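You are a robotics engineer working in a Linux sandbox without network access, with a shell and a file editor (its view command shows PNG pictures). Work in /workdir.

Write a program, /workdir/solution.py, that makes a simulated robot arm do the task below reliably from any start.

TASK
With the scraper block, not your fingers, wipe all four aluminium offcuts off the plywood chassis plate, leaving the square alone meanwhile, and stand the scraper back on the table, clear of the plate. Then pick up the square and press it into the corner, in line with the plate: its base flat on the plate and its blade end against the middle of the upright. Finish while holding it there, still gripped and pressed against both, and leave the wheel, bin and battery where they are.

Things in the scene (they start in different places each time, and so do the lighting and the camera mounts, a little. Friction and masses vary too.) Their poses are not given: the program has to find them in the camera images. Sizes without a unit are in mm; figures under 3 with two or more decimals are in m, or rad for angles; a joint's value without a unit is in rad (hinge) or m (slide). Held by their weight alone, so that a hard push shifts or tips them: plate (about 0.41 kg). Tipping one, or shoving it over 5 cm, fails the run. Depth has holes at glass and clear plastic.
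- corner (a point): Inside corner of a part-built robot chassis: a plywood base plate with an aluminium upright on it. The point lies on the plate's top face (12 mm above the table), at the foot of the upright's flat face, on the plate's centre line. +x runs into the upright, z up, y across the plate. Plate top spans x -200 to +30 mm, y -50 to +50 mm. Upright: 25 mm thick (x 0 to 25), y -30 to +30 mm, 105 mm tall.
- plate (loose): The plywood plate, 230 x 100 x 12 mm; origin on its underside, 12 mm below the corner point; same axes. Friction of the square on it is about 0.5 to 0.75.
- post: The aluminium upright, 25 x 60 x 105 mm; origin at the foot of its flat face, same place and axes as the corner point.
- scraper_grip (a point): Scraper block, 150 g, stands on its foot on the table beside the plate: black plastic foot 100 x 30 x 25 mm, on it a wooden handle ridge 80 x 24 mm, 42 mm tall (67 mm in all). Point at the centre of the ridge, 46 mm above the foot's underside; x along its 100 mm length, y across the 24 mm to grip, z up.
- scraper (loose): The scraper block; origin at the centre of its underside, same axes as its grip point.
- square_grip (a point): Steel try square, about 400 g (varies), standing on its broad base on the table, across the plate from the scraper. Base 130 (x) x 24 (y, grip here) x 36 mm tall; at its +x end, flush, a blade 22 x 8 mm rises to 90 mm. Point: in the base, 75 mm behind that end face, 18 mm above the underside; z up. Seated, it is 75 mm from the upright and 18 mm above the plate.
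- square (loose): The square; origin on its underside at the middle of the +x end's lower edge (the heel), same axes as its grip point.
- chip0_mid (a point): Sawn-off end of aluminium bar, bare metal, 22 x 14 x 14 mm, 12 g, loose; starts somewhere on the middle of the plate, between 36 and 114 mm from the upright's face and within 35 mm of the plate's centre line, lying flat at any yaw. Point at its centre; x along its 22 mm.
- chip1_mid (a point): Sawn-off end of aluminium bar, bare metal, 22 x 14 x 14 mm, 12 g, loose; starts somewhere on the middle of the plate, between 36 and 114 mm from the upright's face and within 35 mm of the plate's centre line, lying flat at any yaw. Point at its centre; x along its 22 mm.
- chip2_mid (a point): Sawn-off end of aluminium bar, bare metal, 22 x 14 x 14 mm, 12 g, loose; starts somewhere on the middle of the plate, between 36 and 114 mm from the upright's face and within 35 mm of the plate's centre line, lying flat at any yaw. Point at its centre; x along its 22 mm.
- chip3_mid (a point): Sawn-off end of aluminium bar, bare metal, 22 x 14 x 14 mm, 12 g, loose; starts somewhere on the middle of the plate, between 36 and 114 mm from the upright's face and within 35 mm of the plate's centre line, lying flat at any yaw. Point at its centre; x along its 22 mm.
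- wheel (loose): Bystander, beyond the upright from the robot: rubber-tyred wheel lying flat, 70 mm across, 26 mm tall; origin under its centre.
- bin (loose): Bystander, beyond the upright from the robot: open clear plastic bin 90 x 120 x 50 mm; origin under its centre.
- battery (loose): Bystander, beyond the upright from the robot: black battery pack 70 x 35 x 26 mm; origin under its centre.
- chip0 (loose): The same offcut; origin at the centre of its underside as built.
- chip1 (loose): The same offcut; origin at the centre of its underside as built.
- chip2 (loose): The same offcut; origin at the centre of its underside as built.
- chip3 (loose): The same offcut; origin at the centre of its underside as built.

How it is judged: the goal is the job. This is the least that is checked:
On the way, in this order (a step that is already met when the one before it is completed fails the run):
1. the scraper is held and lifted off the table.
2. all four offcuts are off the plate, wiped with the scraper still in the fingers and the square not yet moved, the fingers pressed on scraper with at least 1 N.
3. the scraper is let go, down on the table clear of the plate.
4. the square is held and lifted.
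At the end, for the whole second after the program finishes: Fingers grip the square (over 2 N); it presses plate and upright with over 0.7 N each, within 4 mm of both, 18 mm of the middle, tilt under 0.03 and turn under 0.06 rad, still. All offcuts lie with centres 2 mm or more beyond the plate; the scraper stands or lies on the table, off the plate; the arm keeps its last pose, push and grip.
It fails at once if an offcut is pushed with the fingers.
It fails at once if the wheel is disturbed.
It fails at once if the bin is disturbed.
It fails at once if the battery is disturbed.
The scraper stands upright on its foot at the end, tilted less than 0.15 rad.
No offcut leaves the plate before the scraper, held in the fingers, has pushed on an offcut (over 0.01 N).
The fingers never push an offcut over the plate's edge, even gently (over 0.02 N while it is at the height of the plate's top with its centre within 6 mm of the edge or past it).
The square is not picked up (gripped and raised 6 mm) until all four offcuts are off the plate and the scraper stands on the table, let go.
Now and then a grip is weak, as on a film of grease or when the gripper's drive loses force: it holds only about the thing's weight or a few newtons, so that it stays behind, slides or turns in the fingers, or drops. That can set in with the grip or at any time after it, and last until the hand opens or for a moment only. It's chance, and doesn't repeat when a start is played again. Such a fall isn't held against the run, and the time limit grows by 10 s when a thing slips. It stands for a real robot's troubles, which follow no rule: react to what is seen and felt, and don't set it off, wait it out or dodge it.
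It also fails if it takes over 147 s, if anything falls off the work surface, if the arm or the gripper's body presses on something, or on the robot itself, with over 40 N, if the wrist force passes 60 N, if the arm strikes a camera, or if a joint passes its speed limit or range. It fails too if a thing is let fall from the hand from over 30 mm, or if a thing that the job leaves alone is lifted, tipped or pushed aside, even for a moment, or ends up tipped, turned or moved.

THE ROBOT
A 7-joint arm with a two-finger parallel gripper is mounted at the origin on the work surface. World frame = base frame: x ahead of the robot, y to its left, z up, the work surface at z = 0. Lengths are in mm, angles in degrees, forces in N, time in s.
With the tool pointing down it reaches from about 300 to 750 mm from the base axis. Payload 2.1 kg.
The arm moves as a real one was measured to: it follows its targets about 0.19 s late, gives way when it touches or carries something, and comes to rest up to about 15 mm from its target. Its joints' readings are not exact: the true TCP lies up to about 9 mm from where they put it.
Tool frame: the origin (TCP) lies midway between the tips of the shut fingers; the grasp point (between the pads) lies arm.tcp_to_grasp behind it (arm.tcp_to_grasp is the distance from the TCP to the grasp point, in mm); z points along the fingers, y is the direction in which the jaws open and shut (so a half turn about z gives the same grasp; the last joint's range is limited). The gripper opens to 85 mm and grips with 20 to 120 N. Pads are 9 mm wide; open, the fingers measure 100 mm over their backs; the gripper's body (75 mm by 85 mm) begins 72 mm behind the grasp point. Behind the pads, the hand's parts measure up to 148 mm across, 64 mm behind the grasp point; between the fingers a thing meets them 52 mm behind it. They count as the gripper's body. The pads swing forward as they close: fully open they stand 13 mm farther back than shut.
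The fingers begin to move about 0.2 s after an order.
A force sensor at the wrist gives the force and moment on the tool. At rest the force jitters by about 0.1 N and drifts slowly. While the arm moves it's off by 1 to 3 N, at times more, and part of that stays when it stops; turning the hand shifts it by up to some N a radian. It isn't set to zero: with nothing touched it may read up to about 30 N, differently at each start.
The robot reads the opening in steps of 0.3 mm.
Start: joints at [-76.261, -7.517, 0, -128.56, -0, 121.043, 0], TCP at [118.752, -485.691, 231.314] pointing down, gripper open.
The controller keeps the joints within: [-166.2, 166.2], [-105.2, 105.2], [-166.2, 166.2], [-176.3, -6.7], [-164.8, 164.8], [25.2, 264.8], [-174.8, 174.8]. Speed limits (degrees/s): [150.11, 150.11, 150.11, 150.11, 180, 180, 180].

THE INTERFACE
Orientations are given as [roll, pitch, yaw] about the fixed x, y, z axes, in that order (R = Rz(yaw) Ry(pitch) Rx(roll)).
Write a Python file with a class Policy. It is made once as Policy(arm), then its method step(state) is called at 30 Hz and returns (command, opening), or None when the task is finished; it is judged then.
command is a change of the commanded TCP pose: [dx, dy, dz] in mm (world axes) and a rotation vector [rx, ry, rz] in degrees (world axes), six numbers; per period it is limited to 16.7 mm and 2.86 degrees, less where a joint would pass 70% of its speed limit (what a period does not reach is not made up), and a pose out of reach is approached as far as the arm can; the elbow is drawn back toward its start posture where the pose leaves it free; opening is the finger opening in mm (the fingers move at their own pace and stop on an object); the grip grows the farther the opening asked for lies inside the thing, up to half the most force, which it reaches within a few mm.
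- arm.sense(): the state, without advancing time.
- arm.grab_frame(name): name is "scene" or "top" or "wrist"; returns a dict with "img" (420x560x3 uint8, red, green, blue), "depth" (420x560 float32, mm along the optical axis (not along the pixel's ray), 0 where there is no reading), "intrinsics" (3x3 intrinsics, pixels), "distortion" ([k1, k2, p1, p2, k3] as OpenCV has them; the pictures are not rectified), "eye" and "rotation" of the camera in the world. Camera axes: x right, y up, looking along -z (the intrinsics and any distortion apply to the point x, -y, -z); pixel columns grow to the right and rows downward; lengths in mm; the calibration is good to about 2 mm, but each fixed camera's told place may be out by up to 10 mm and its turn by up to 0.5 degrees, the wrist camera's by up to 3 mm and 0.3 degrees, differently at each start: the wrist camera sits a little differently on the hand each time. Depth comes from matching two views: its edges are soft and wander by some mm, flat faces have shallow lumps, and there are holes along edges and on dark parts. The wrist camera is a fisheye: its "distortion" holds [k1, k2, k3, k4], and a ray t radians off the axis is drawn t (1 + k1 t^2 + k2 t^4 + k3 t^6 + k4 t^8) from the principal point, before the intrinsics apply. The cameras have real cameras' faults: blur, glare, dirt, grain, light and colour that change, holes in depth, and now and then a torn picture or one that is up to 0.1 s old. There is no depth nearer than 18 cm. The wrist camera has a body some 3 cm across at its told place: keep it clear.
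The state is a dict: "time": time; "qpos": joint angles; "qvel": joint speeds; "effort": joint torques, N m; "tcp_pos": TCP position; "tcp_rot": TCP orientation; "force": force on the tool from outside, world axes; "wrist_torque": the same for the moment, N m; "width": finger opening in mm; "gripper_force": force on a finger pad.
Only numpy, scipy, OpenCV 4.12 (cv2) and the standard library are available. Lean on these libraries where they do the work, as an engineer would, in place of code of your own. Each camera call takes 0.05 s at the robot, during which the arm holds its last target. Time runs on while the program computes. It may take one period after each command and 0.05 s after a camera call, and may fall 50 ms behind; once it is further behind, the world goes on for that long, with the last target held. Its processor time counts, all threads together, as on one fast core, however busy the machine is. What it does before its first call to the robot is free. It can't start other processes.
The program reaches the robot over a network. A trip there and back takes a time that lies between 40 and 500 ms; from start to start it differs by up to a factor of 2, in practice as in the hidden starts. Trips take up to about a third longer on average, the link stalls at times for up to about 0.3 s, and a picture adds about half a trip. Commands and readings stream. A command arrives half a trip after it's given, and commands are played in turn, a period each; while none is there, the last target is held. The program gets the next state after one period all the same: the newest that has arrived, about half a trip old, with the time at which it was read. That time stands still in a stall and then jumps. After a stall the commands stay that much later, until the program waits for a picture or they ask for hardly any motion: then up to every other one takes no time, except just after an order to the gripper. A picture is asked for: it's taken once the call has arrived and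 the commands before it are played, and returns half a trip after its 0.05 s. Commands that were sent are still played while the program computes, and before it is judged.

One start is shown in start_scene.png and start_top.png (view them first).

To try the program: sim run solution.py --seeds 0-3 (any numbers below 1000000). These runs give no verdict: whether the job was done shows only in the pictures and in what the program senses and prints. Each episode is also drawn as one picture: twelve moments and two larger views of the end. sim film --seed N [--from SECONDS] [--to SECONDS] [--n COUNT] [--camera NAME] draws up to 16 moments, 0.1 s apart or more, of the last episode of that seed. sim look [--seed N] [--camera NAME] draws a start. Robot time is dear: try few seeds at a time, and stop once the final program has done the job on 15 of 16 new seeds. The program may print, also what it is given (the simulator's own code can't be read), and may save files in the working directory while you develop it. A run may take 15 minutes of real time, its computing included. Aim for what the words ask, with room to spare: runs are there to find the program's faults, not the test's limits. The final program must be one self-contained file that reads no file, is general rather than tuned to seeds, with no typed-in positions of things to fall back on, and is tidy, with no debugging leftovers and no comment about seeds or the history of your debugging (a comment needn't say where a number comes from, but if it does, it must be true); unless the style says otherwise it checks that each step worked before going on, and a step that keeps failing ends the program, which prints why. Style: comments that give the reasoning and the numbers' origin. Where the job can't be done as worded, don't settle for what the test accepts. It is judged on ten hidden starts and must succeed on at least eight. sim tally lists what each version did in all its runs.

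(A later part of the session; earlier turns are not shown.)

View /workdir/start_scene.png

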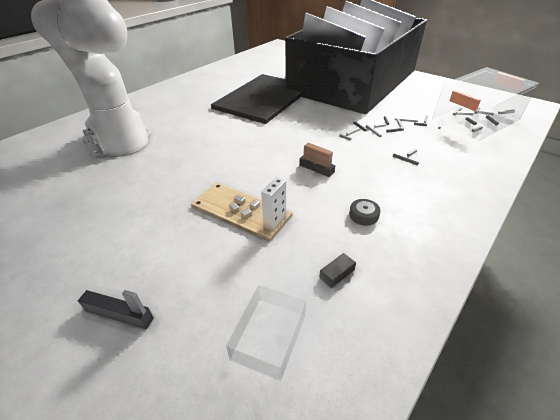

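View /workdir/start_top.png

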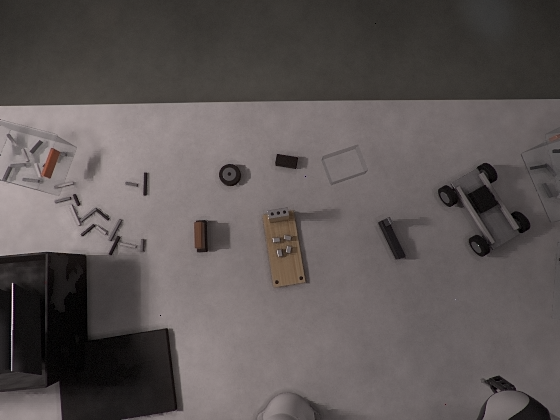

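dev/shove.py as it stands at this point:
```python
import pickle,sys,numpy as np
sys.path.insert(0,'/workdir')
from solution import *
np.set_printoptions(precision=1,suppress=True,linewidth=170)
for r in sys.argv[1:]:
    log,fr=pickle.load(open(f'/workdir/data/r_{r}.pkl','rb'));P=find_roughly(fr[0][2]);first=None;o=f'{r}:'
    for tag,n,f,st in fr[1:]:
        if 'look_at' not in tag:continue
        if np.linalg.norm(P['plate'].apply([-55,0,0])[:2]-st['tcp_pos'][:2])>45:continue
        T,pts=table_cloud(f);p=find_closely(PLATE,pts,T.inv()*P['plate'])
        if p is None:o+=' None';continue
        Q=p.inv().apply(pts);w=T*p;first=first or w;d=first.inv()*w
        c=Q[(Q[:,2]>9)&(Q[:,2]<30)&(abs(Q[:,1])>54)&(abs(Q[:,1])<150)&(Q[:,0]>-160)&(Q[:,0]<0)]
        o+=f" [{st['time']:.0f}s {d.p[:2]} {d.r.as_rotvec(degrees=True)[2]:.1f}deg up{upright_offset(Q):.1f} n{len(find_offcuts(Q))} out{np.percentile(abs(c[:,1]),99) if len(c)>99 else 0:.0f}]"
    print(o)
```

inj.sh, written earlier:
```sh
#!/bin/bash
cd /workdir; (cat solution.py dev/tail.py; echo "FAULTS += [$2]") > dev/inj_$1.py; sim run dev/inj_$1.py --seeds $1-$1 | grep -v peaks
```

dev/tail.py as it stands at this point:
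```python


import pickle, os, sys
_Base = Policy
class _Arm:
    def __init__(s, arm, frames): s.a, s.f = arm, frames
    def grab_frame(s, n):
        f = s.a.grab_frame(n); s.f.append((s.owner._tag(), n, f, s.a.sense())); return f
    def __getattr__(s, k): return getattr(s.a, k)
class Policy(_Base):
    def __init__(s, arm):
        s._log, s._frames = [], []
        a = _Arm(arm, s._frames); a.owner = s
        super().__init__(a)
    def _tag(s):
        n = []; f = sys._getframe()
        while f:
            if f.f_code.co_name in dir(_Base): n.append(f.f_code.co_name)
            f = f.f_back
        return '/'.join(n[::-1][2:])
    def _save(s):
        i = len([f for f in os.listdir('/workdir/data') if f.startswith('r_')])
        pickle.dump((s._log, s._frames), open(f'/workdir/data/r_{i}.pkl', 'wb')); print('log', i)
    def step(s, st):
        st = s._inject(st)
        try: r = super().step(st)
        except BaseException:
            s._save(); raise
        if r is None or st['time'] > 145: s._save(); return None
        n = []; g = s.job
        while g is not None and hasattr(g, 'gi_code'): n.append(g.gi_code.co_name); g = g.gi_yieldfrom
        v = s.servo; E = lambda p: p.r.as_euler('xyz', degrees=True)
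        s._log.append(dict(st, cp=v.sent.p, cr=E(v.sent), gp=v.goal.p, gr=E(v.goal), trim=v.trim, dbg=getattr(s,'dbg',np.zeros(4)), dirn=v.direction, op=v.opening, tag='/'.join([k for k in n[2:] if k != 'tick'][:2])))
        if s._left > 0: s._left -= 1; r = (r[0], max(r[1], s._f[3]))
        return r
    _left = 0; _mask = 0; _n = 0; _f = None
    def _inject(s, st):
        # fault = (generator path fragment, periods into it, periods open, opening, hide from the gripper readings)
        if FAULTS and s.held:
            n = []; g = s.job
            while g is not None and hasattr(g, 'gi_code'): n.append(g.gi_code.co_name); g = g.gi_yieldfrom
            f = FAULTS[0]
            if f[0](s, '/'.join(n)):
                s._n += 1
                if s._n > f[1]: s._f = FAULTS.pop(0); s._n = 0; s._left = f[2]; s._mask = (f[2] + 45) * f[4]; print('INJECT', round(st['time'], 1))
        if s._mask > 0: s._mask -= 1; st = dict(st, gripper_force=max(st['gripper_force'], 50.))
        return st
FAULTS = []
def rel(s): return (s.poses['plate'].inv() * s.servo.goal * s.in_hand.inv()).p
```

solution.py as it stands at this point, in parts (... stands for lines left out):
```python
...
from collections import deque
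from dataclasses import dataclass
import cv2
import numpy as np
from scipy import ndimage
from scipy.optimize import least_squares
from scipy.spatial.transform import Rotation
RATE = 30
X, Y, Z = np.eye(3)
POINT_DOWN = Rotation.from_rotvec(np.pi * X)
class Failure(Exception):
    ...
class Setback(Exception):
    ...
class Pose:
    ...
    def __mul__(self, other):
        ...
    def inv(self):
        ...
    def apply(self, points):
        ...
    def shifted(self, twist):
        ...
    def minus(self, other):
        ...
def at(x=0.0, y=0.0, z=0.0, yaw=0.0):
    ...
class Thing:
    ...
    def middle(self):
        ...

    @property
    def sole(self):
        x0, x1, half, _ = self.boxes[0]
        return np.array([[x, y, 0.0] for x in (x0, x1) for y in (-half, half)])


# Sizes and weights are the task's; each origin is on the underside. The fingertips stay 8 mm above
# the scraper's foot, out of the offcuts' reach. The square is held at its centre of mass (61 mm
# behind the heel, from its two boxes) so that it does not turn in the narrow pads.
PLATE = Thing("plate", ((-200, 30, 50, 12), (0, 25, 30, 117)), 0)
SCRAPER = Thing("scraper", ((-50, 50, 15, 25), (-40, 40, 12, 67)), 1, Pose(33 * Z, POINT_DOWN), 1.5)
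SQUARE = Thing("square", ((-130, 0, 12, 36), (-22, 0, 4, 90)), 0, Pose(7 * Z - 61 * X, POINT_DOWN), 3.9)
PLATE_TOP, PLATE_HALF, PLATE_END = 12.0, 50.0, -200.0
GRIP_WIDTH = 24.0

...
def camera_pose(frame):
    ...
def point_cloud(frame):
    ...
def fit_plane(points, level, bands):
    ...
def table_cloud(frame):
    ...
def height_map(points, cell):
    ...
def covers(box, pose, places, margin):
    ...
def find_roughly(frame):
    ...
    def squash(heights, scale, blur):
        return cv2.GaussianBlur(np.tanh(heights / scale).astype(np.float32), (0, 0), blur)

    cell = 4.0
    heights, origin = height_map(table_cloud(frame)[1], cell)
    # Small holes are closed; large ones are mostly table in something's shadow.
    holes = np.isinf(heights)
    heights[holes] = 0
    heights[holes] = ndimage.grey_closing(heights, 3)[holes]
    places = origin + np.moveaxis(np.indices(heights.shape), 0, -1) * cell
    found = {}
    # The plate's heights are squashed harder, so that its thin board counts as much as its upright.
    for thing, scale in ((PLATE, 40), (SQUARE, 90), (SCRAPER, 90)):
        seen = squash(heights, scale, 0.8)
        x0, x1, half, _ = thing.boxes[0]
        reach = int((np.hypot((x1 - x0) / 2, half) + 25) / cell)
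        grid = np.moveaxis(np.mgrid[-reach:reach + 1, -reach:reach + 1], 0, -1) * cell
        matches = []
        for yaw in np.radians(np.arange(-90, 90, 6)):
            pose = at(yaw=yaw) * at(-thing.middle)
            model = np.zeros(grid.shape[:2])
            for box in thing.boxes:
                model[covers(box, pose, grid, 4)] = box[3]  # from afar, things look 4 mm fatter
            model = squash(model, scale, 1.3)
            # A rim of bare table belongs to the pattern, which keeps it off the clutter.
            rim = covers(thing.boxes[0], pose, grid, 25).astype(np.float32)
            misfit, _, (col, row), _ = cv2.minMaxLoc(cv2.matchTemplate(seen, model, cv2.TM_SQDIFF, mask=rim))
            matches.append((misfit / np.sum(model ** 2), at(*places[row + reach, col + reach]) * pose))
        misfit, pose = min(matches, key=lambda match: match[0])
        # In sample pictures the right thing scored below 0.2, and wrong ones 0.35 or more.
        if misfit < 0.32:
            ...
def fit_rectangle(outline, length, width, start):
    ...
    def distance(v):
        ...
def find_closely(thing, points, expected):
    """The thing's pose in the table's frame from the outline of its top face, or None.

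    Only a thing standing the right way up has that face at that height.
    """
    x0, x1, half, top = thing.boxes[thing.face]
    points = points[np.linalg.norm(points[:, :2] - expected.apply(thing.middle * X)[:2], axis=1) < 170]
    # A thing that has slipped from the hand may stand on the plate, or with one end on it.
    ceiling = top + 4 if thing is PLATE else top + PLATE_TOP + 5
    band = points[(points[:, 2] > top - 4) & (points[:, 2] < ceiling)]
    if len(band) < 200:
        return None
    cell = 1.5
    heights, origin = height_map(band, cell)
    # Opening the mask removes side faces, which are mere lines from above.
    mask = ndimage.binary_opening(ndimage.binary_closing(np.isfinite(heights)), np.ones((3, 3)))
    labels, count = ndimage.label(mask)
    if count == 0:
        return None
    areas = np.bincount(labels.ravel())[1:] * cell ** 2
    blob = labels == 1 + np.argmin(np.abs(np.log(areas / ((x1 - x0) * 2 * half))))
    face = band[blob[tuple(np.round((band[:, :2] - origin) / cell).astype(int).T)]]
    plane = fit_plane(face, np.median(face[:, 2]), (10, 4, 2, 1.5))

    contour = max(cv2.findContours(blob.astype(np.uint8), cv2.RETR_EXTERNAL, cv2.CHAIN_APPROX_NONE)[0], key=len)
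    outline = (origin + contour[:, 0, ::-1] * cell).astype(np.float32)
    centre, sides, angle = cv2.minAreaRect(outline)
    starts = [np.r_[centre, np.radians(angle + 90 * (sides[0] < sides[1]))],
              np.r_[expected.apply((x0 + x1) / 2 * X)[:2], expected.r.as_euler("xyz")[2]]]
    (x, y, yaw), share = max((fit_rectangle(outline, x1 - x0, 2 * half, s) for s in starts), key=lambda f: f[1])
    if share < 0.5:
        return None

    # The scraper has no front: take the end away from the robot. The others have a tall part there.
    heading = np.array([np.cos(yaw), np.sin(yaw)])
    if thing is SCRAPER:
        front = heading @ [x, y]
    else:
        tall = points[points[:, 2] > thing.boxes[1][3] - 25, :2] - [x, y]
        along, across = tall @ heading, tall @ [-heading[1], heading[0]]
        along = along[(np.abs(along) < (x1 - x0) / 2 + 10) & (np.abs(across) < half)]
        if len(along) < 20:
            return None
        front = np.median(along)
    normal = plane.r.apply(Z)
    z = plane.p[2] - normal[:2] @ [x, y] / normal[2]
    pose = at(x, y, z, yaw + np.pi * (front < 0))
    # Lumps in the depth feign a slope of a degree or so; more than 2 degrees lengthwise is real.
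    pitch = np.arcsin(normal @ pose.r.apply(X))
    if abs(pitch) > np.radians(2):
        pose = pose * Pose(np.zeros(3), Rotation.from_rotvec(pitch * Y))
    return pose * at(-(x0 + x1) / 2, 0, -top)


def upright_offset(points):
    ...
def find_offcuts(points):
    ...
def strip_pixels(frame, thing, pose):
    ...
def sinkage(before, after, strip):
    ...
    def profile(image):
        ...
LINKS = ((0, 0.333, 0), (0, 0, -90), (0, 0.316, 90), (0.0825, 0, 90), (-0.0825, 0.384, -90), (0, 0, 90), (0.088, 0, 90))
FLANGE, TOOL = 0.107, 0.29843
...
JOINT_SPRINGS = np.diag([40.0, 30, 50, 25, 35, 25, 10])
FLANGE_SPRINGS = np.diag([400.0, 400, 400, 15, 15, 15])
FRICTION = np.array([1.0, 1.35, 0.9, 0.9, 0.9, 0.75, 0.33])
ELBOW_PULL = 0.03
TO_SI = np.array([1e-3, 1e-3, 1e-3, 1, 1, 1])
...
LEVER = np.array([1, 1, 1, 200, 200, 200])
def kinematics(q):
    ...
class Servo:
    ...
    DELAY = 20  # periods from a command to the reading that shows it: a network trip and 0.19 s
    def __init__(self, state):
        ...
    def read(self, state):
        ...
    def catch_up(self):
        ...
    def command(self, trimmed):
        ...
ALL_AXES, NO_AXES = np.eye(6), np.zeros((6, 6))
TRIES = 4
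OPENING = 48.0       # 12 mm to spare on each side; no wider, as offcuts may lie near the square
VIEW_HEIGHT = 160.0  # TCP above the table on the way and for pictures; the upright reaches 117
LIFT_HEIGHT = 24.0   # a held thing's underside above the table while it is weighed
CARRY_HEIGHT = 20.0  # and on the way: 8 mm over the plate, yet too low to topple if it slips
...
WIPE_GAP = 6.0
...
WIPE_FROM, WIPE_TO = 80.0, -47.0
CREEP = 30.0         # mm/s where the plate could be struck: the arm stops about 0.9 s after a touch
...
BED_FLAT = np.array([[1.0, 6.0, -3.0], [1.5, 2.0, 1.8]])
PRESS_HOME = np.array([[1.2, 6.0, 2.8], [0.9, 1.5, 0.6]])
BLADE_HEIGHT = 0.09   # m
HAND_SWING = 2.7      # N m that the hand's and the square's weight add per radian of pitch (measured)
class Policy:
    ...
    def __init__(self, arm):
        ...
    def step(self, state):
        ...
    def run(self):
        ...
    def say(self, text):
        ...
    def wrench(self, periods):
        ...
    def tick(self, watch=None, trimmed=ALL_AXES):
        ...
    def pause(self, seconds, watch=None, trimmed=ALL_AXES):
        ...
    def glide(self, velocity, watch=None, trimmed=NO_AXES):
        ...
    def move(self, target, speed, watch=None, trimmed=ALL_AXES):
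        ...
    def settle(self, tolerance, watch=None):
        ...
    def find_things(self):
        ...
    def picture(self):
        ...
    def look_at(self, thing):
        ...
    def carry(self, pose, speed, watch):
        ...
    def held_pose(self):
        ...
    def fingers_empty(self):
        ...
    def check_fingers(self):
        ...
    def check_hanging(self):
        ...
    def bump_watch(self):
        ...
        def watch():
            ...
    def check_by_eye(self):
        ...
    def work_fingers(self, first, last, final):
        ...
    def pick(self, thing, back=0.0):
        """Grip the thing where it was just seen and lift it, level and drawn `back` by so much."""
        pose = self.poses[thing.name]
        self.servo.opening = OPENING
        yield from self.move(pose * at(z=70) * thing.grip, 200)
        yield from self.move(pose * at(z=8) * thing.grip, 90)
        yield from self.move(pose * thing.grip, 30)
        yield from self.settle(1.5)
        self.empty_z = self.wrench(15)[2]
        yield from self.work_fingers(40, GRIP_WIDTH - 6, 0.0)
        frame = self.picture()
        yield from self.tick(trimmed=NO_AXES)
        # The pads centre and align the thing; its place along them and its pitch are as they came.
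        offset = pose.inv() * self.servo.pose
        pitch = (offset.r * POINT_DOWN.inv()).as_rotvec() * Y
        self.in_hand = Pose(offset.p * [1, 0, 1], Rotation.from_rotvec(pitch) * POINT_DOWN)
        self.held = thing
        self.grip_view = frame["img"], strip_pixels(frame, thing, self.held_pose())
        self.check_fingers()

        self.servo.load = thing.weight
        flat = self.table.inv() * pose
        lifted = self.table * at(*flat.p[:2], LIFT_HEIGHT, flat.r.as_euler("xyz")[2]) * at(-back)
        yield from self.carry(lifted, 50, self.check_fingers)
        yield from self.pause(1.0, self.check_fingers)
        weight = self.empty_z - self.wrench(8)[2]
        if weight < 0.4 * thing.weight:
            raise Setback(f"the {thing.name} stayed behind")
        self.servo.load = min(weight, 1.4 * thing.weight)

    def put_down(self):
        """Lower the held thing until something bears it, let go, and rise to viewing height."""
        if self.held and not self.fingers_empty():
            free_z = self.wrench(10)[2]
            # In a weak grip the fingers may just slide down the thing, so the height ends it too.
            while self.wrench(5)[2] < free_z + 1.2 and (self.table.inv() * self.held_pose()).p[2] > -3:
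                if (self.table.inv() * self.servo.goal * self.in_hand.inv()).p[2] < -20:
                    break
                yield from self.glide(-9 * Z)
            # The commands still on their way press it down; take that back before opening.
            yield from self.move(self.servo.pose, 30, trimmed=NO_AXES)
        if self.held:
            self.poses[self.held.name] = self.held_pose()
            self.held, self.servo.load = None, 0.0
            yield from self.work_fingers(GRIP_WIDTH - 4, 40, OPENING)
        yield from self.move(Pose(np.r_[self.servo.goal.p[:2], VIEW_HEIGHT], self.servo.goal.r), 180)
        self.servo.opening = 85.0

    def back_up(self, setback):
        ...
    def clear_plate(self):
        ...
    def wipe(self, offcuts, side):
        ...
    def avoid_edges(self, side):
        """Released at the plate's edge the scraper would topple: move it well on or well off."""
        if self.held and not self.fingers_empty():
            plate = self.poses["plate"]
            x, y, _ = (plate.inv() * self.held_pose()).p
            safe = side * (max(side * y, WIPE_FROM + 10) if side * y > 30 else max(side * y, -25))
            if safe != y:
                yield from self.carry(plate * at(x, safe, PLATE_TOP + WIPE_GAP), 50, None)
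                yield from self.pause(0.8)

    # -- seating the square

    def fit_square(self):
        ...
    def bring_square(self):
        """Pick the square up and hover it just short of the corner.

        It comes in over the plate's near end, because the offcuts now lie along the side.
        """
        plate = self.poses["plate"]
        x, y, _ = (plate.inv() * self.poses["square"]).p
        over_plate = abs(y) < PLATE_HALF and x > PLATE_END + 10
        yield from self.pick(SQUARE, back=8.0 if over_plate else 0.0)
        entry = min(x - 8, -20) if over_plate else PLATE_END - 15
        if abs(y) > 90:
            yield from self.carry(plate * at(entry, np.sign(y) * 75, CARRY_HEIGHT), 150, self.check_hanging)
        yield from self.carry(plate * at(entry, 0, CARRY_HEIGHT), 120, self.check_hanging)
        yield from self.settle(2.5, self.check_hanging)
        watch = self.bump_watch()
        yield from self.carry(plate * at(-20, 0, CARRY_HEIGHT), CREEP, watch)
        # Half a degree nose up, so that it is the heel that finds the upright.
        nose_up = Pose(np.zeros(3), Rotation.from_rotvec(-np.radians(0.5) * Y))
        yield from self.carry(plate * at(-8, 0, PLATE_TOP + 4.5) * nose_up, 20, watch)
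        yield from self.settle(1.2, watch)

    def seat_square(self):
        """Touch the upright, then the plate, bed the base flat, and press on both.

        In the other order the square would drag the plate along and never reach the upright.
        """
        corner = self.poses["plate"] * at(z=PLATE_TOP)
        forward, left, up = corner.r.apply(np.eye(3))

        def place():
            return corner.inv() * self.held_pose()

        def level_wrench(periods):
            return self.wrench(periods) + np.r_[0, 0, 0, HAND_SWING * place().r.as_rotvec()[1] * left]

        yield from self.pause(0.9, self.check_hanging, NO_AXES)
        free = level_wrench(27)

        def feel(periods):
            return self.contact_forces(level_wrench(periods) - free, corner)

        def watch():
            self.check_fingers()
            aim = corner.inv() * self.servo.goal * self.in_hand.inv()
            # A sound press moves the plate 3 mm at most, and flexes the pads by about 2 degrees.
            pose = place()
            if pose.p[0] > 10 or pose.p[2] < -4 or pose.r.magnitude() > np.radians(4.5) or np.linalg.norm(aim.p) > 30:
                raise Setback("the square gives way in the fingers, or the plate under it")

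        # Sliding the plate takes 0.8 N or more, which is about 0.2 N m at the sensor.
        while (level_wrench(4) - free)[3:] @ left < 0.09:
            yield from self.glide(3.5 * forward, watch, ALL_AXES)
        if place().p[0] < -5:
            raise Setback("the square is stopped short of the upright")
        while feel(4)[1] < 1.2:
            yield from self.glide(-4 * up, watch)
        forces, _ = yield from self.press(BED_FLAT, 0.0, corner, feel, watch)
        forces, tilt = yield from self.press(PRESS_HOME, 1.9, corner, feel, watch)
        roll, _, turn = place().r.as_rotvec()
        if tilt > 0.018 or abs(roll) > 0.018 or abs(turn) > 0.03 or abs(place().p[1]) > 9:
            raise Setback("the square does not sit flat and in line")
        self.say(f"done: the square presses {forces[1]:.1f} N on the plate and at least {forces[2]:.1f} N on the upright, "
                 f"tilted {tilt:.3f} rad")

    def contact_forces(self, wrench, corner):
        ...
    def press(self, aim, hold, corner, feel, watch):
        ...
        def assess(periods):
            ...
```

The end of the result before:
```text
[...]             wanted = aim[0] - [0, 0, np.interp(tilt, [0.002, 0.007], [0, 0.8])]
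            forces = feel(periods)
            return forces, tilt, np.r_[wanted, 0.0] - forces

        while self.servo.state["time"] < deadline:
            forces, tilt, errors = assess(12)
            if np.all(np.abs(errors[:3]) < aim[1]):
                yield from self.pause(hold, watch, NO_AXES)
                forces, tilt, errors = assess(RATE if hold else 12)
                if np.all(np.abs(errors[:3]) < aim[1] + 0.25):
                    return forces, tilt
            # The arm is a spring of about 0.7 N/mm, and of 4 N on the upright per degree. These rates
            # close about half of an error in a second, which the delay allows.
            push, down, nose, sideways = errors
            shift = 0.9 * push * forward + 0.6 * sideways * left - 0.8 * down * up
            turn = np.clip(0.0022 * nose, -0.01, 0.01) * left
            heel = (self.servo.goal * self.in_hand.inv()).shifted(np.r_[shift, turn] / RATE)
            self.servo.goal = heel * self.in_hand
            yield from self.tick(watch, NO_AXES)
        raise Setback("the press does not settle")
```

```bash
cd /workdir; python3 - <<'E'
s=open('solution.py').read()
def rep(a,b):
    global s
    assert s.count(a)==1,a
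    s=s.replace(a,b)
def span(a,b,new):
    global s
    i=s.index(a);j=s.index(b,i) if b else len(s);s=s[:i]+new+s[j:]
span("\n    @property\n    def sole","\n\n# Sizes and weights","")
rep("scored below 0.2, and wrong ones 0.35 or more.\n        if misfit < 0.32:","scored below 0.2 and other things above 0.3.\n        if misfit < 0.3:")
rep("feign a slope of a degree or so; more than 2 degrees lengthwise is real.","can feign a small slope; one end on the plate makes 5 degrees.")
rep("plate * at(-8, 0, PLATE_TOP + 4.5)","plate * at(-10, 0, PLATE_TOP + 4.5)")
rep("moves the plate 3 mm at most, and","moves the plate by a few mm and")
rep("pose.p[0] > 10 or","pose.p[0] > 12 or")
rep("        if place().p[0] < -5:","        # The camera places the upright to about 3 mm and the plate's top to about 1 mm.\n        if place().p[0] < -6.5:")
rep('''            yield from self.glide(-4 * up, watch)
        forces, _ = yield from''','''            yield from self.glide(-4 * up, watch)
        if place().p[2] > 3:
            raise Setback("the square meets the plate too soon, so it has shifted in the fingers")
        yield from''')
rep('''        frame = self.picture()
        yield from self.tick(trimmed=NO_AXES)
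''','''        # Waiting for the picture also lets the readings catch up with the closed fingers.
        frame = self.picture()
        yield from self.tick(trimmed=NO_AXES)
''')
rep('''        roll, _, turn = place().r.as_rotvec()
''','''        # Little more than half of what the task allows, to leave room for errors of measurement.
        roll, _, turn = place().r.as_rotvec()
''')
rep('''        self.say(f"done: the square presses {forces[1]:.1f} N on the plate and at least {forces[2]:.1f} N on the upright, "
                 f"tilted {tilt:.3f} rad")''','''        self.say(f"done: the square presses {forces[1]:.1f} N on the plate and at least "
                 f"{forces[2]:.1f} N on the upright, tilted {tilt:.3f} rad")''')
open('solution.py','w').write(s)
t=open('dev/tail.py').read().replace("        if s._left > 0:","        if not s.held: s._left = s._mask = 0\n        if s._left > 0:")
open('dev/tail.py','w').write(t)
E
dev/inj.sh 10 "(lambda s,n:'wipe' in n and rel(s)[1]*np.sign((s.poses['plate'].inv()*s.poses['scraper']).p[1])<-44,8,900,25.5,0),(lambda s,n:'bring_square/carry' in n,25,900,25.5,1)" &
dev/inj.sh 11 "(lambda s,n:'pick/carry' in n,0,900,25,1),(lambda s,n:'press' in n,100,900,24.5,1)" ; wait
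dev/inj.sh 12 "(lambda s,n:'wipe' in n and 60<abs(rel(s)[1])<78,0,900,25,1),(lambda s,n:'bring_square/pick/carry' in n,0,900,25,1)"
```

```text
seed 11: ran (140.16 s, 0.81 s of it while the program computed)
  printed:
      3.7 s  4 offcuts on the plate
    INJECT 12.4
     14.3 s  the scraper stayed behind; putting it down to start afresh
     61.6 s  the plate is bare and the scraper stands in its place
    INJECT 95.0
     97.4 s  the square gives way in the fingers, or the plate under it; putting it down to start afresh
    138.5 s  done: the square presses 5.9 N on the plate and at least 1.4 N on the upright, tilted 0.006 rad
    log 10
seed 11 drawn, picture: /workdir/pics/film_45_11.png
1 run
seed 10: ran (141.76 s, 0.77 s of it while the program computed)
  printed:
      3.9 s  4 offcuts on the plate
    INJECT 22.4
     23.0 s  the grip on the scraper has lost its force; putting it down to start afresh
     39.7 s  the grip on the scraper has lost its force; putting it down to start afresh
     79.0 s  the plate is bare and the scraper stands in its place
    INJECT 90.8
     91.8 s  the square has slid down or run onto something; putting it down to start afresh
    140.1 s  done: the square presses 5.8 N on the plate and at least 1.9 N on the upright, tilted 0.003 rad
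    log 11
seed 10 drawn, picture: /workdir/pics/film_44_10.png
1 run
seed 12: ran (137.77 s, 0.71 s of it while the program computed)
  printed:
      4.1 s  4 offcuts on the plate
    INJECT 20.9
     22.4 s  the scraper drags or has run into something; putting it down to start afresh
     68.5 s  the plate is bare and the scraper stands in its place
    INJECT 79.3
     81.3 s  the square stayed behind; putting it down to start afresh
    135.9 s  done: the square presses 5.8 N on the plate and at least 2.1 N on the upright, tilted 0.003 rad
    log 12
seed 12 drawn, picture: /workdir/pics/film_46_12.png
1 run
```

```bash
cd /workdir; python3 dev/shove.py 10 11 12; python3 dev/plot.py data/r_11.pkl 20 60 pics/p.png; python3 dev/plot.py data/r_10.pkl 120 140 pics/p2.png; python3 - <<'E'
import pickle,itertools
for r in (12,):
    log,_=pickle.load(open(f'data/r_{r}.pkl','rb'))
    print([(k,round(next(g)['time'],1)) for k,g in itertools.groupby(log,lambda l:l['tag'])])
E
```

View /workdir/pics/p.png

View /workdir/pics/p2.png

```text
10: [4s [0. 0.] 0.0deg up0.6 n4 out0] [25s [0.  0.2] -0.0deg up0.3 n4 out0] [60s [-0.4  0.1] -0.0deg up0.6 n0 out89] [105s [-0.2  0.2] -0.2deg up0.4 n0 out89]
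11: [4s [0. 0.] 0.0deg up0.1 n4 out0] [33s [-0.8  0.2] 0.1deg up0.6 n0 out88] [35s [-1.   0.2] 0.2deg up0.7 n0 out88] [48s [-0.9  0.1] 0.1deg up0.7 n0 out89] [49s [-0.8  0.5] 0.3deg up0.4 n0 out88] [77s [-0.5  0. ] -0.0deg up0.2 n0 out89] [100s [-1.1  0.4] 0.1deg up0.9 n0 out89]
12: [5s [0. 0.] 0.0deg up0.5 n4 out0] [32s [0.3 5.2] 0.1deg up-0.1 n4 out144] [66s [0.3 4.9] 0.1deg up0.1 n0 out89] [94s [0.2 5.4] 0.1deg up0.1 n0 out90]
[('look_at/move', 0.0), ('look_at/pause', 3.5), ('look_at/move', 4.1), ('look_at/pause', 6.6), ('pick/move', 7.2), ('pick/settle', 10.8), ('pick/work_fingers', 11.8), ('pick', 12.9), ('pick/carry', 13.8), ('pick/pause', 14.8), ('wipe/carry', 15.8), ('wipe/settle', 18.6), ('wipe/carry', 19.6), ('back_up/move', 22.4), ('back_up/pause', 23.1), ('avoid_edges/carry', 23.9), ('avoid_edges/pause', 25.0), ('put_down/glide', 25.9), ('put_down/move', 26.5), ('put_down/work_fingers', 27.6), ('put_down/move', 28.7), ('look_at/move', 29.7), ('look_at/pause', 30.4), ('look_at/move', 30.9), ('look_at/pause', 32.6), ('pick/move', 33.3), ('pick/settle', 37.0), ('pick/work_fingers', 38.0), ('pick', 39.0), ('pick/carry', 40.0), ('pick/pause', 41.0), ('wipe/carry', 42.0), ('wipe/settle', 42.7), ('wipe/carry', 45.8), ('wipe/pause', 51.4), ('wipe/carry', 51.6), ('carry/move', 54.2), ('pause', 56.9), ('put_down/glide', 57.5), ('put_down/move', 60.5), ('put_down/work_fingers', 61.2), ('put_down/move', 62.3), ('look_at/move', 63.5), ('look_at/pause', 64.9), ('look_at/move', 65.5), ('look_at/pause', 67.9), ('look_at/move', 68.5), ('look_at/pause', 71.6), ('bring_square/pick', 72.3), ('back_up/move', 81.3), ('back_up/pause', 81.8), ('put_down/glide', 82.6), ('put_down/move', 87.7), ('put_down/work_fingers', 88.5), ('put_down/move', 89.6), ('look_at/move', 91.0), ('look_at/pause', 92.2), ('look_at/move', 92.7), ('look_at/pause', 94.9), ('bring_square/pick', 95.5), ('bring_square/carry', 104.6), ('bring_square/settle', 107.3), ('bring_square/carry', 108.2), ('bring_square/settle',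 116.2), ('seat_square/pause', 117.1), ('seat_square/glide', 118.0), ('seat_square/press', 123.3)]
```

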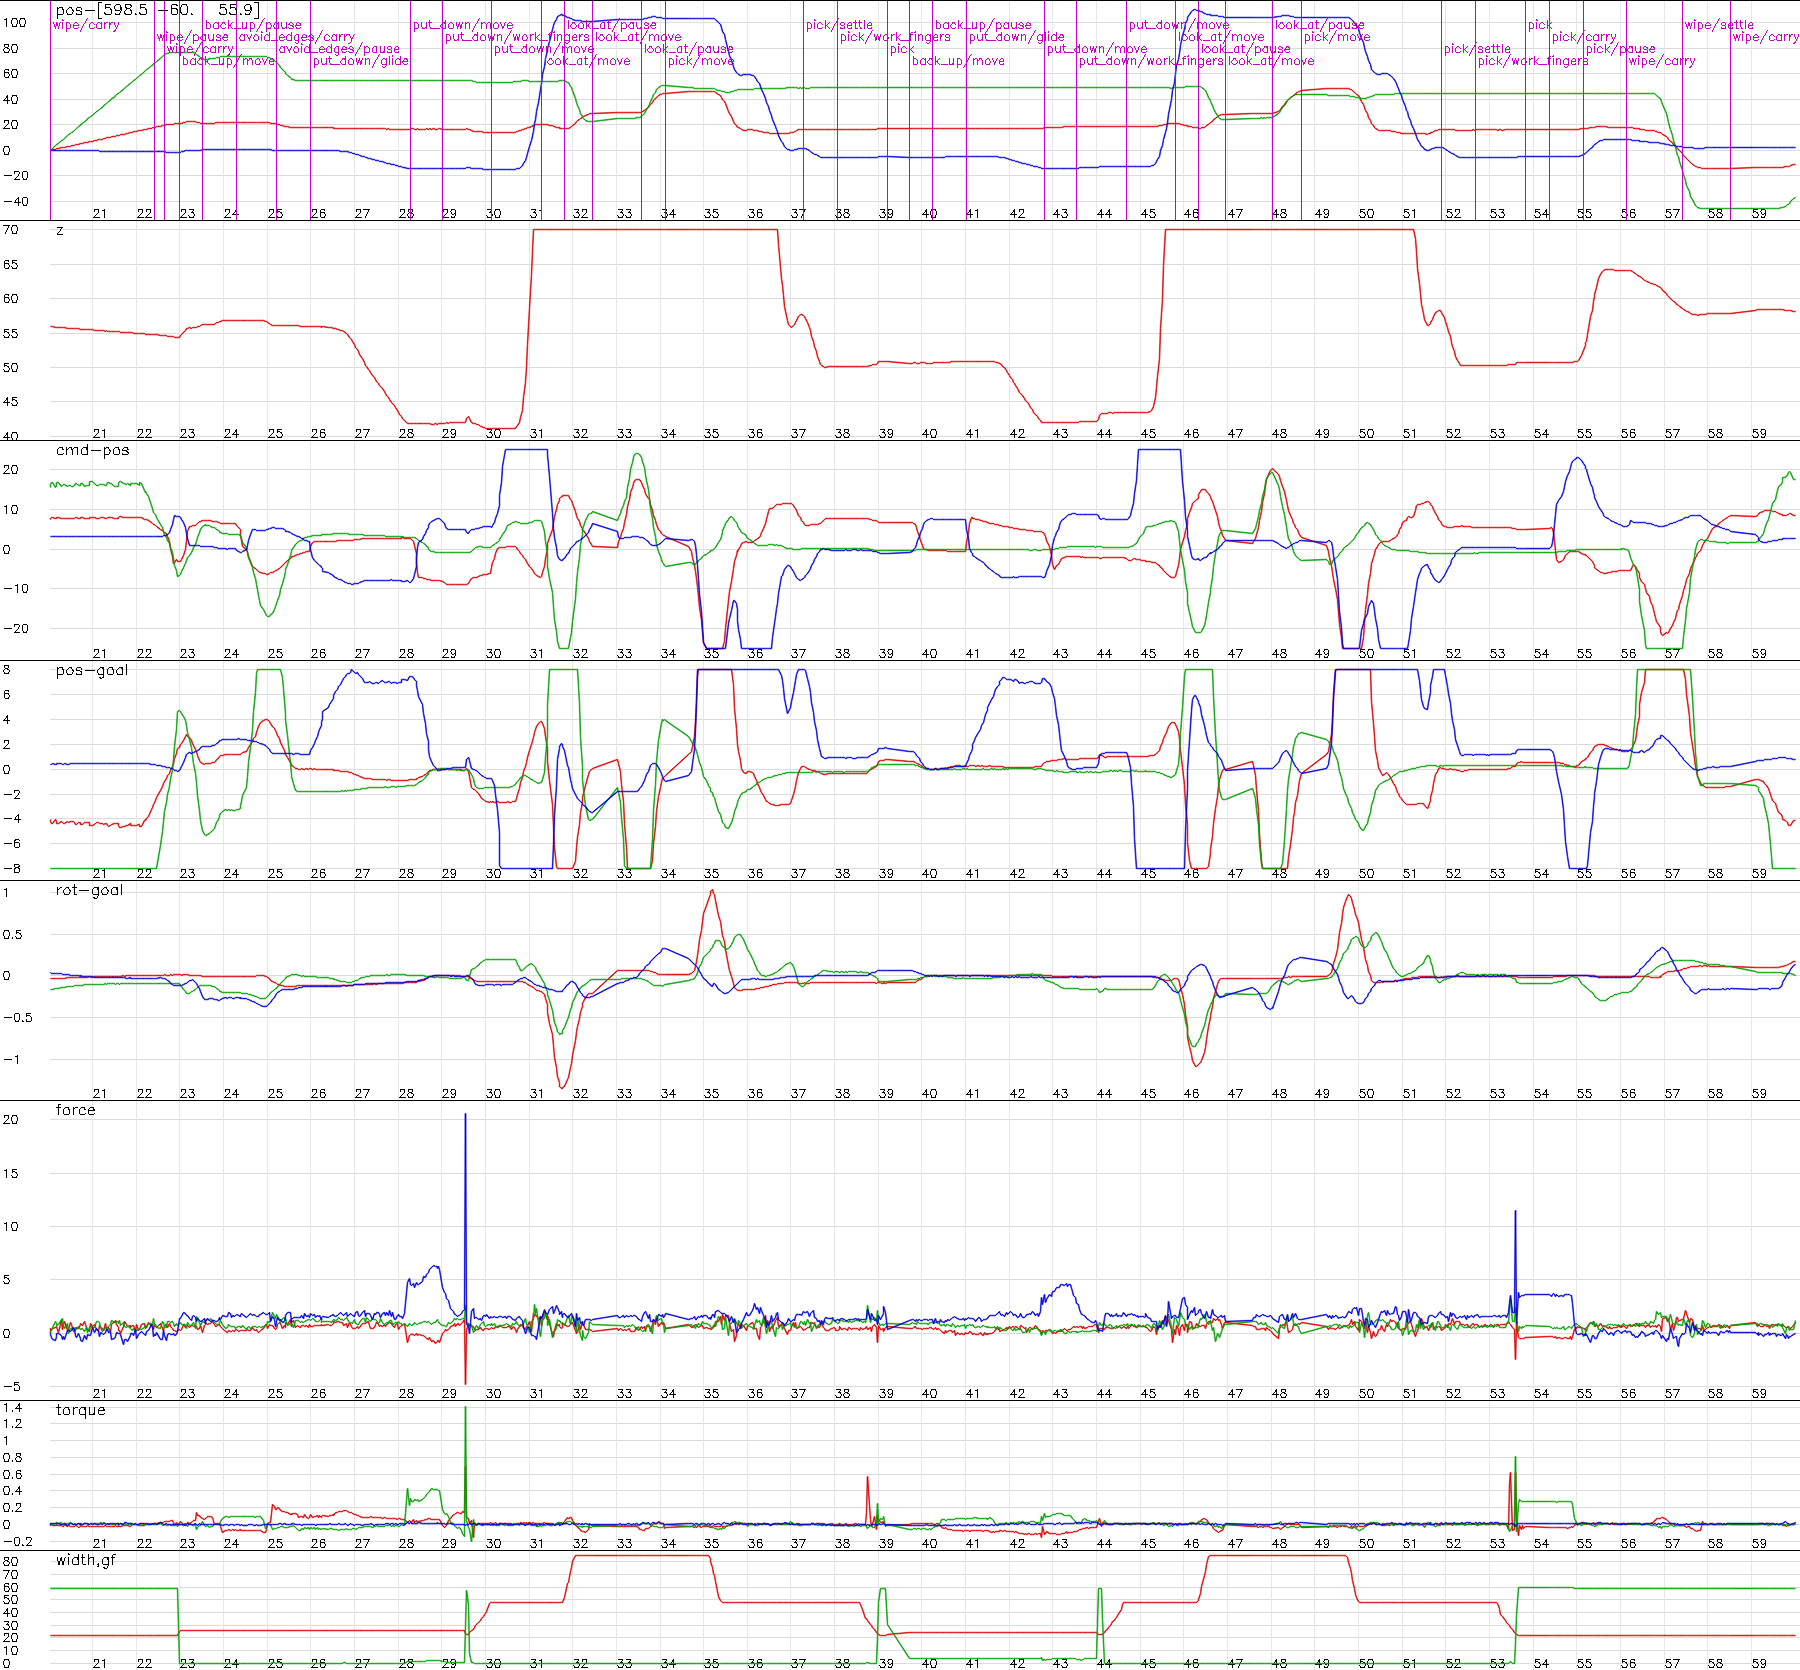

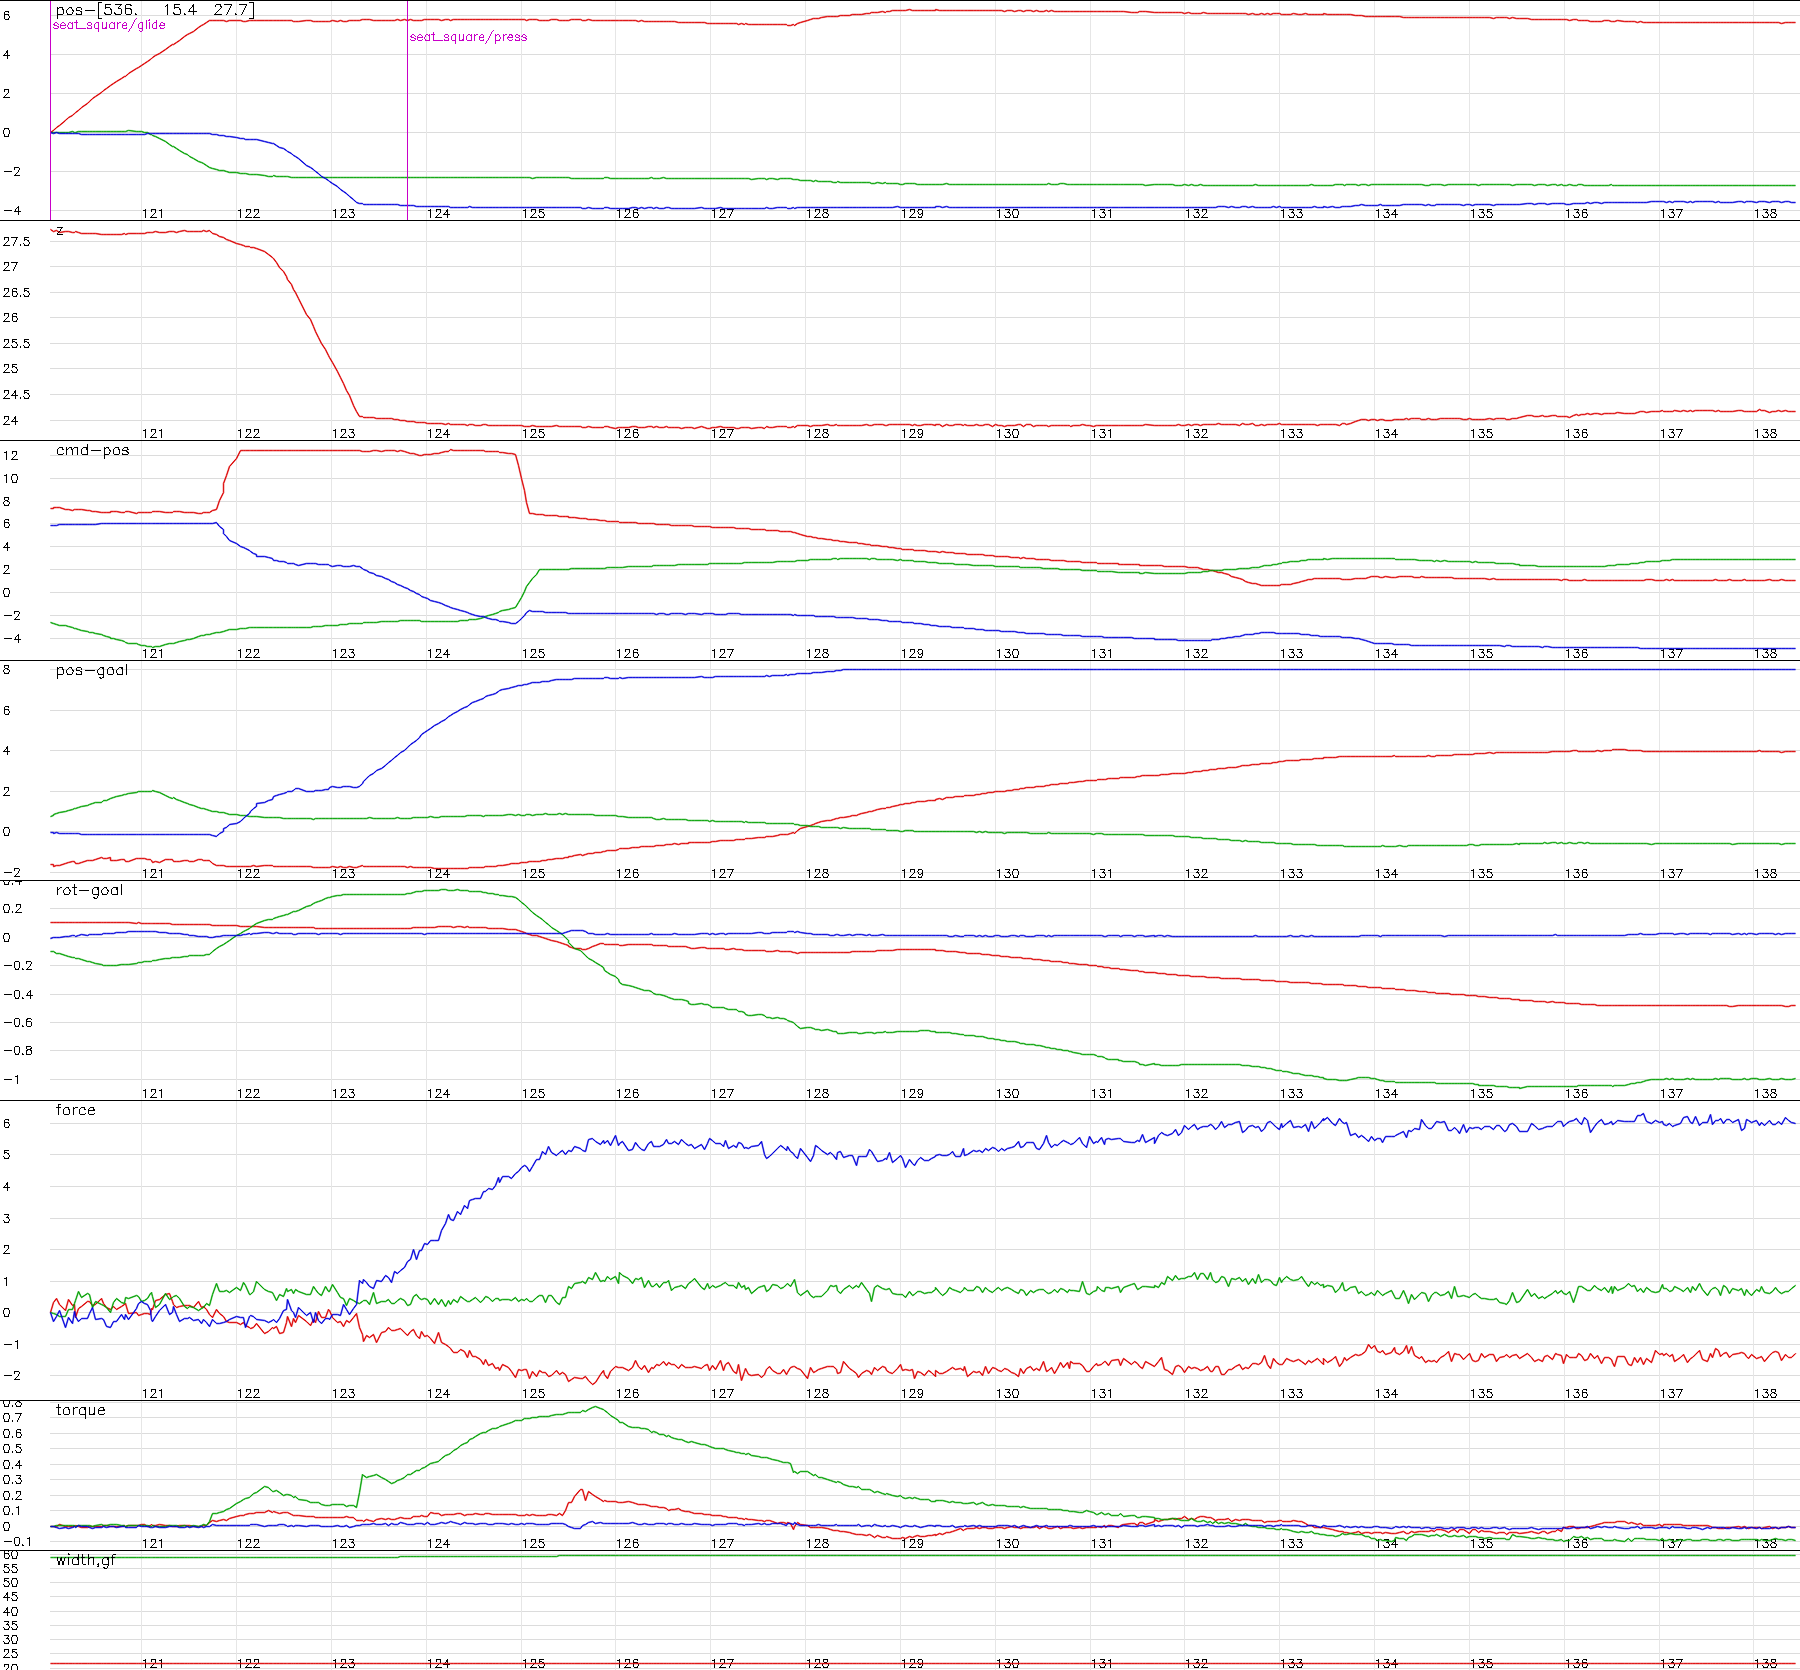

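```bash
cd /workdir; python3 - <<'E'
s=open('solution.py').read()
def rep(a,b):
    global s
    assert s.count(a)==1,a
    s=s.replace(a,b)
def span(a,b,new):
    global s
    i=s.index(a);j=s.index(b,i) if b else len(s);s=s[:i]+new+s[j:]
span("            free_z = self.wrench(10)[2]","            # The commands still",'''            plate = self.poses["plate"]
            over_plate = covers(PLATE.boxes[0], plate, self.servo.pose.p[:2], 0)
            surface = (plate * at(z=PLATE_TOP) if over_plate else self.table).inv()
            free_z = self.wrench(10)[2]
            # In a weak grip the fingers may just slide down the thing, so the height ends it too.
            while (self.wrench(5)[2] < free_z + 1.2 and (surface * self.held_pose()).p[2] > -2
                   and (surface * self.servo.goal * self.in_hand.inv()).p[2] > -20):
                yield from self.glide(-9 * Z)
''')
rep("self.work_fingers(GRIP_WIDTH - 4, 40, OPENING)",'self.work_fingers(self.servo.state["width"], 40, OPENING)')
open('solution.py','w').write(s)
E
sed -n 312,400p solution.py; sim run solution.py --seeds 2000-2007
```

```text
FRICTION = np.array([1.0, 1.35, 0.9, 0.9, 0.9, 0.75, 0.33])
ELBOW_PULL = 0.03
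TO_SI = np.array([1e-3, 1e-3, 1e-3, 1, 1, 1])
# Weighs a twist's turn against its shift: 1 degree counts as about 3.5 mm.
LEVER = np.array([1, 1, 1, 200, 200, 200])


def kinematics(q):
    """TCP pose (mm) and the Jacobians (SI) at the TCP and at the flange."""
    frame, frames = np.eye(4), []
    for (a, d, alpha), angle in zip(LINKS, q):
        ca, sa, c, s = np.cos(np.radians(alpha)), np.sin(np.radians(alpha)), np.cos(angle), np.sin(angle)
        frame = frame @ [[c, -s, 0, a], [s * ca, c * ca, -sa, -d * sa], [s * sa, c * sa, ca, d * ca], [0, 0, 0, 1]]
        frames.append(frame)
    axes, origins = np.array(frames)[:, :3, 2], np.array(frames)[:, :3, 3]
    tcp, flange = (origins[-1] + length * axes[-1] for length in (TOOL, FLANGE))
    jacobians = [np.vstack([np.cross(axes, point - origins).T, axes.T]) for point in (tcp, flange)]
    return Pose(1000 * tcp, Rotation.from_matrix(frame[:3, :3])), *jacobians


class Servo:
    """Makes the soft, sticky arm follow `goal` to about a millimetre.

    Left alone, each joint stops short where its spring no longer beats its friction. So the command
    leads the goal by the stretch that friction and load call for, and a trim learnt from the
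    readings removes the rest.
    """
    DELAY = 20  # periods from a command to the reading that shows it: a network trip and 0.19 s

    def __init__(self, state):
        self.read(state)
        self.goal = self.sent = self.pose
        self.q = np.radians(state["qpos"])
        self.direction = np.zeros(7)
        self.trim = np.zeros(6)
        self.load = self.felt_load = 0.0
        self.opening = 85.0
        self.history = deque([(self.goal, self.trim)] * 36, maxlen=36)

    def read(self, state):
        self.state = state
        self.pose = Pose(np.array(state["tcp_pos"], float), Rotation.from_euler("xyz", state["tcp_rot"], degrees=True))

    def catch_up(self):
        """Waiting for a picture lets all commands play out."""
        self.history.extend([self.history[-1]] * self.history.maxlen)

    def command(self, trimmed):
        """The next command. `trimmed` selects the parts of the error that the trim may act on."""
        # The delay varies, so the reading is compared with the nearest recent goal, and not at all
        # in fast moves, where the lag swamps the error.
        recent = [goal for goal, _ in list(self.history)[:-10:2]]
        if np.linalg.norm(recent[0].minus(recent[-1]) * LEVER) < 70:
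            nearest = min(recent, key=lambda goal: np.linalg.norm(goal.p - self.pose.p))
            under_way = self.trim - self.history[-self.DELAY][1]
            error = trimmed @ (nearest.minus(self.pose) - under_way) * LEVER
            # Chasing the last 0.3 mm would only make the joints stick and slip.
            error -= np.clip(error, -0.3, 0.3)
            self.trim = np.clip(self.trim * LEVER + 0.055 * error, -15, 15) / LEVER
        self.history.append((self.goal, self.trim))
        wanted = self.goal.shifted(self.trim)

        pose, jacobian, at_flange = kinematics(self.q)
        inverse = np.linalg.pinv(jacobian)
        swing = (np.eye(7) - inverse @ jacobian)[:, 2] * self.q[2]
        dq = inverse @ (wanted.minus(pose) * TO_SI) - ELBOW_PULL * swing
        self.q = self.q + dq
        # A joint's friction is taken to reverse over 2 mrad, and 85 % of it is offset: more would hunt.
        self.direction = np.clip(self.direction + np.clip(dq / 0.001, -0.5, 0.5), -1, 1)
        self.felt_load += np.clip(self.load - self.felt_load, -0.3, 0.3)
        torque = 0.85 * FRICTION * self.direction + jacobian[2] * self.felt_load
        stretch = np.linalg.solve(JOINT_SPRINGS + at_flange.T @ FLANGE_SPRINGS @ at_flange, torque)

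        step = wanted.shifted(jacobian @ stretch / TO_SI).minus(self.sent)
        # Stay inside the interface's 16.7 mm and 2.86 degrees, or `sent` would lose track.
        step /= max(1, np.linalg.norm(step[:3]) / 16, np.linalg.norm(step[3:]) / np.radians(2.7))
        self.sent = self.sent.shifted(step)
        return np.r_[step[:3], np.degrees(step[3:])], self.opening


# ---------------------------------------------------------------------------------------- the job

ALL_AXES, NO_AXES = np.eye(6), np.zeros((6, 6))
TRIES = 4
OPENING = 48.0       # 12 mm to spare on each side; no wider, as offcuts may lie near the square
VIEW_HEIGHT = 160.0  # TCP above the table on the way and for pictures; the upright reaches 117
LIFT_HEIGHT = 24.0   # a held thing's underside above the table while it is weighed
CARRY_HEIGHT = 20.0  # and on the way: 8 mm over the plate, yet too low to topple if it slips
# The scraper must not touch the plate, which slides at about 1 N, and has 14 mm tall offcuts to
seed 2000: ran (84.47 s, 0.42 s of it while the program computed)
  peaks (forces smoothed over 0.04 s; joint_speed as a share of its limit): {'wrist_N': 5.12, 'joint_speed': 0.27}
  printed:
      3.8 s  4 offcuts on the plate
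     40.9 s  the plate is bare and the scraper stands in its place
     82.8 s  done: the square presses 5.6 N on the plate and at least 2.0 N on the upright, tilted 0.001 rad
seed 2001: ran (103.42 s, 0.42 s of it while the program computed)
  peaks (forces smoothed over 0.04 s; joint_speed as a share of its limit): {'wrist_N': 8.4, 'joint_speed': 0.4}
  printed:
      3.8 s  4 offcuts on the plate
     43.5 s  the plate is bare and the scraper stands in its place
     53.5 s  the grip on the square has lost its force; putting it down to start afresh
    101.6 s  done: the square presses 5.4 N on the plate and at least 2.1 N on the upright, tilted 0.001 rad
seed 2002: ran (90.52 s, 0.42 s of it while the program computed)
  peaks (forces smoothed over 0.04 s; joint_speed as a share of its limit): {'wrist_N': 8.32, 'joint_speed': 0.32}
  printed:
      4.2 s  3 offcuts on the plate
     45.1 s  the plate is bare and the scraper stands in its place
     88.7 s  done: the square presses 5.7 N on the plate and at least 2.2 N on the upright, tilted 0.000 rad
seed 2003: ran (84.75 s, 0.42 s of it while the program computed)
  peaks (forces smoothed over 0.04 s; joint_speed as a share of its limit): {'wrist_N': 8.14, 'joint_speed': 0.34}
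  printed:
      4.0 s  4 offcuts on the plate
     42.0 s  the plate is bare and the scraper stands in its place
     82.9 s  done: the square presses 5.5 N on the plate and at least 2.0 N on the upright, tilted 0.002 rad
seed 2004: ran (84.83 s, 0.41 s of it while the program computed)
  peaks (forces smoothed over 0.04 s; joint_speed as a share of its limit): {'wrist_N': 4.23, 'joint_speed': 0.31}
  printed:
      3.8 s  4 offcuts on the plate
     41.7 s  the plate is bare and the scraper stands in its place
     83.1 s  done: the square presses 5.7 N on the plate and at least 2.5 N on the upright, tilted 0.002 rad
seed 2005: ran (84.28 s, 0.42 s of it while the program computed)
  peaks (forces smoothed over 0.04 s; joint_speed as a share of its limit): {'wrist_N': 5.32, 'joint_speed': 0.28}
  printed:
      3.9 s  4 offcuts on the plate
     40.7 s  the plate is bare and the scraper stands in its place
     82.5 s  done: the square presses 5.6 N on the plate and at least 2.0 N on the upright, tilted 0.003 rad
seed 2006: ran (99.65 s, 0.42 s of it while the program computed)
  peaks (forces smoothed over 0.04 s; joint_speed as a share of its limit): {'wrist_N': 8.3, 'joint_speed': 0.31}
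  printed:
      4.0 s  4 offcuts on the plate
     40.3 s  the plate is bare and the scraper stands in its place
     50.1 s  the grip on the square has lost its force; putting it down to start afresh
     97.9 s  done: the square presses 5.5 N on the plate and at least 2.5 N on the upright, tilted 0.001 rad
seed 2007: ran (82.66 s, 0.43 s of it while the program computed)
  peaks (forces smoothed over 0.04 s; joint_speed as a share of its limit): {'wrist_N': 3.95, 'joint_speed': 0.28}
  printed:
      4.0 s  4 offcuts on the plate
     40.6 s  the plate is bare and the scraper stands in its place
     80.9 s  done: the square presses 5.5 N on the plate and at least 2.8 N on the upright, tilted 0.003 rad
seed 2000 drawn, picture: /workdir/pics/film_54_2000.png
seed 2001 drawn, picture: /workdir/pics/film_54_2001.png
seed 2002 drawn, picture: /workdir/pics/film_54_2002.png
seed 2003 drawn, picture: /workdir/pics/film_54_2003.png
seed 2004 drawn, picture: /workdir/pics/film_54_2004.png
seed 2005 drawn, picture: /workdir/pics/film_54_2005.png
seed 2006 drawn, picture: /workdir/pics/film_54_2006.png
seed 2007 drawn, picture: /workdir/pics/film_54_2007.png
8 run
```

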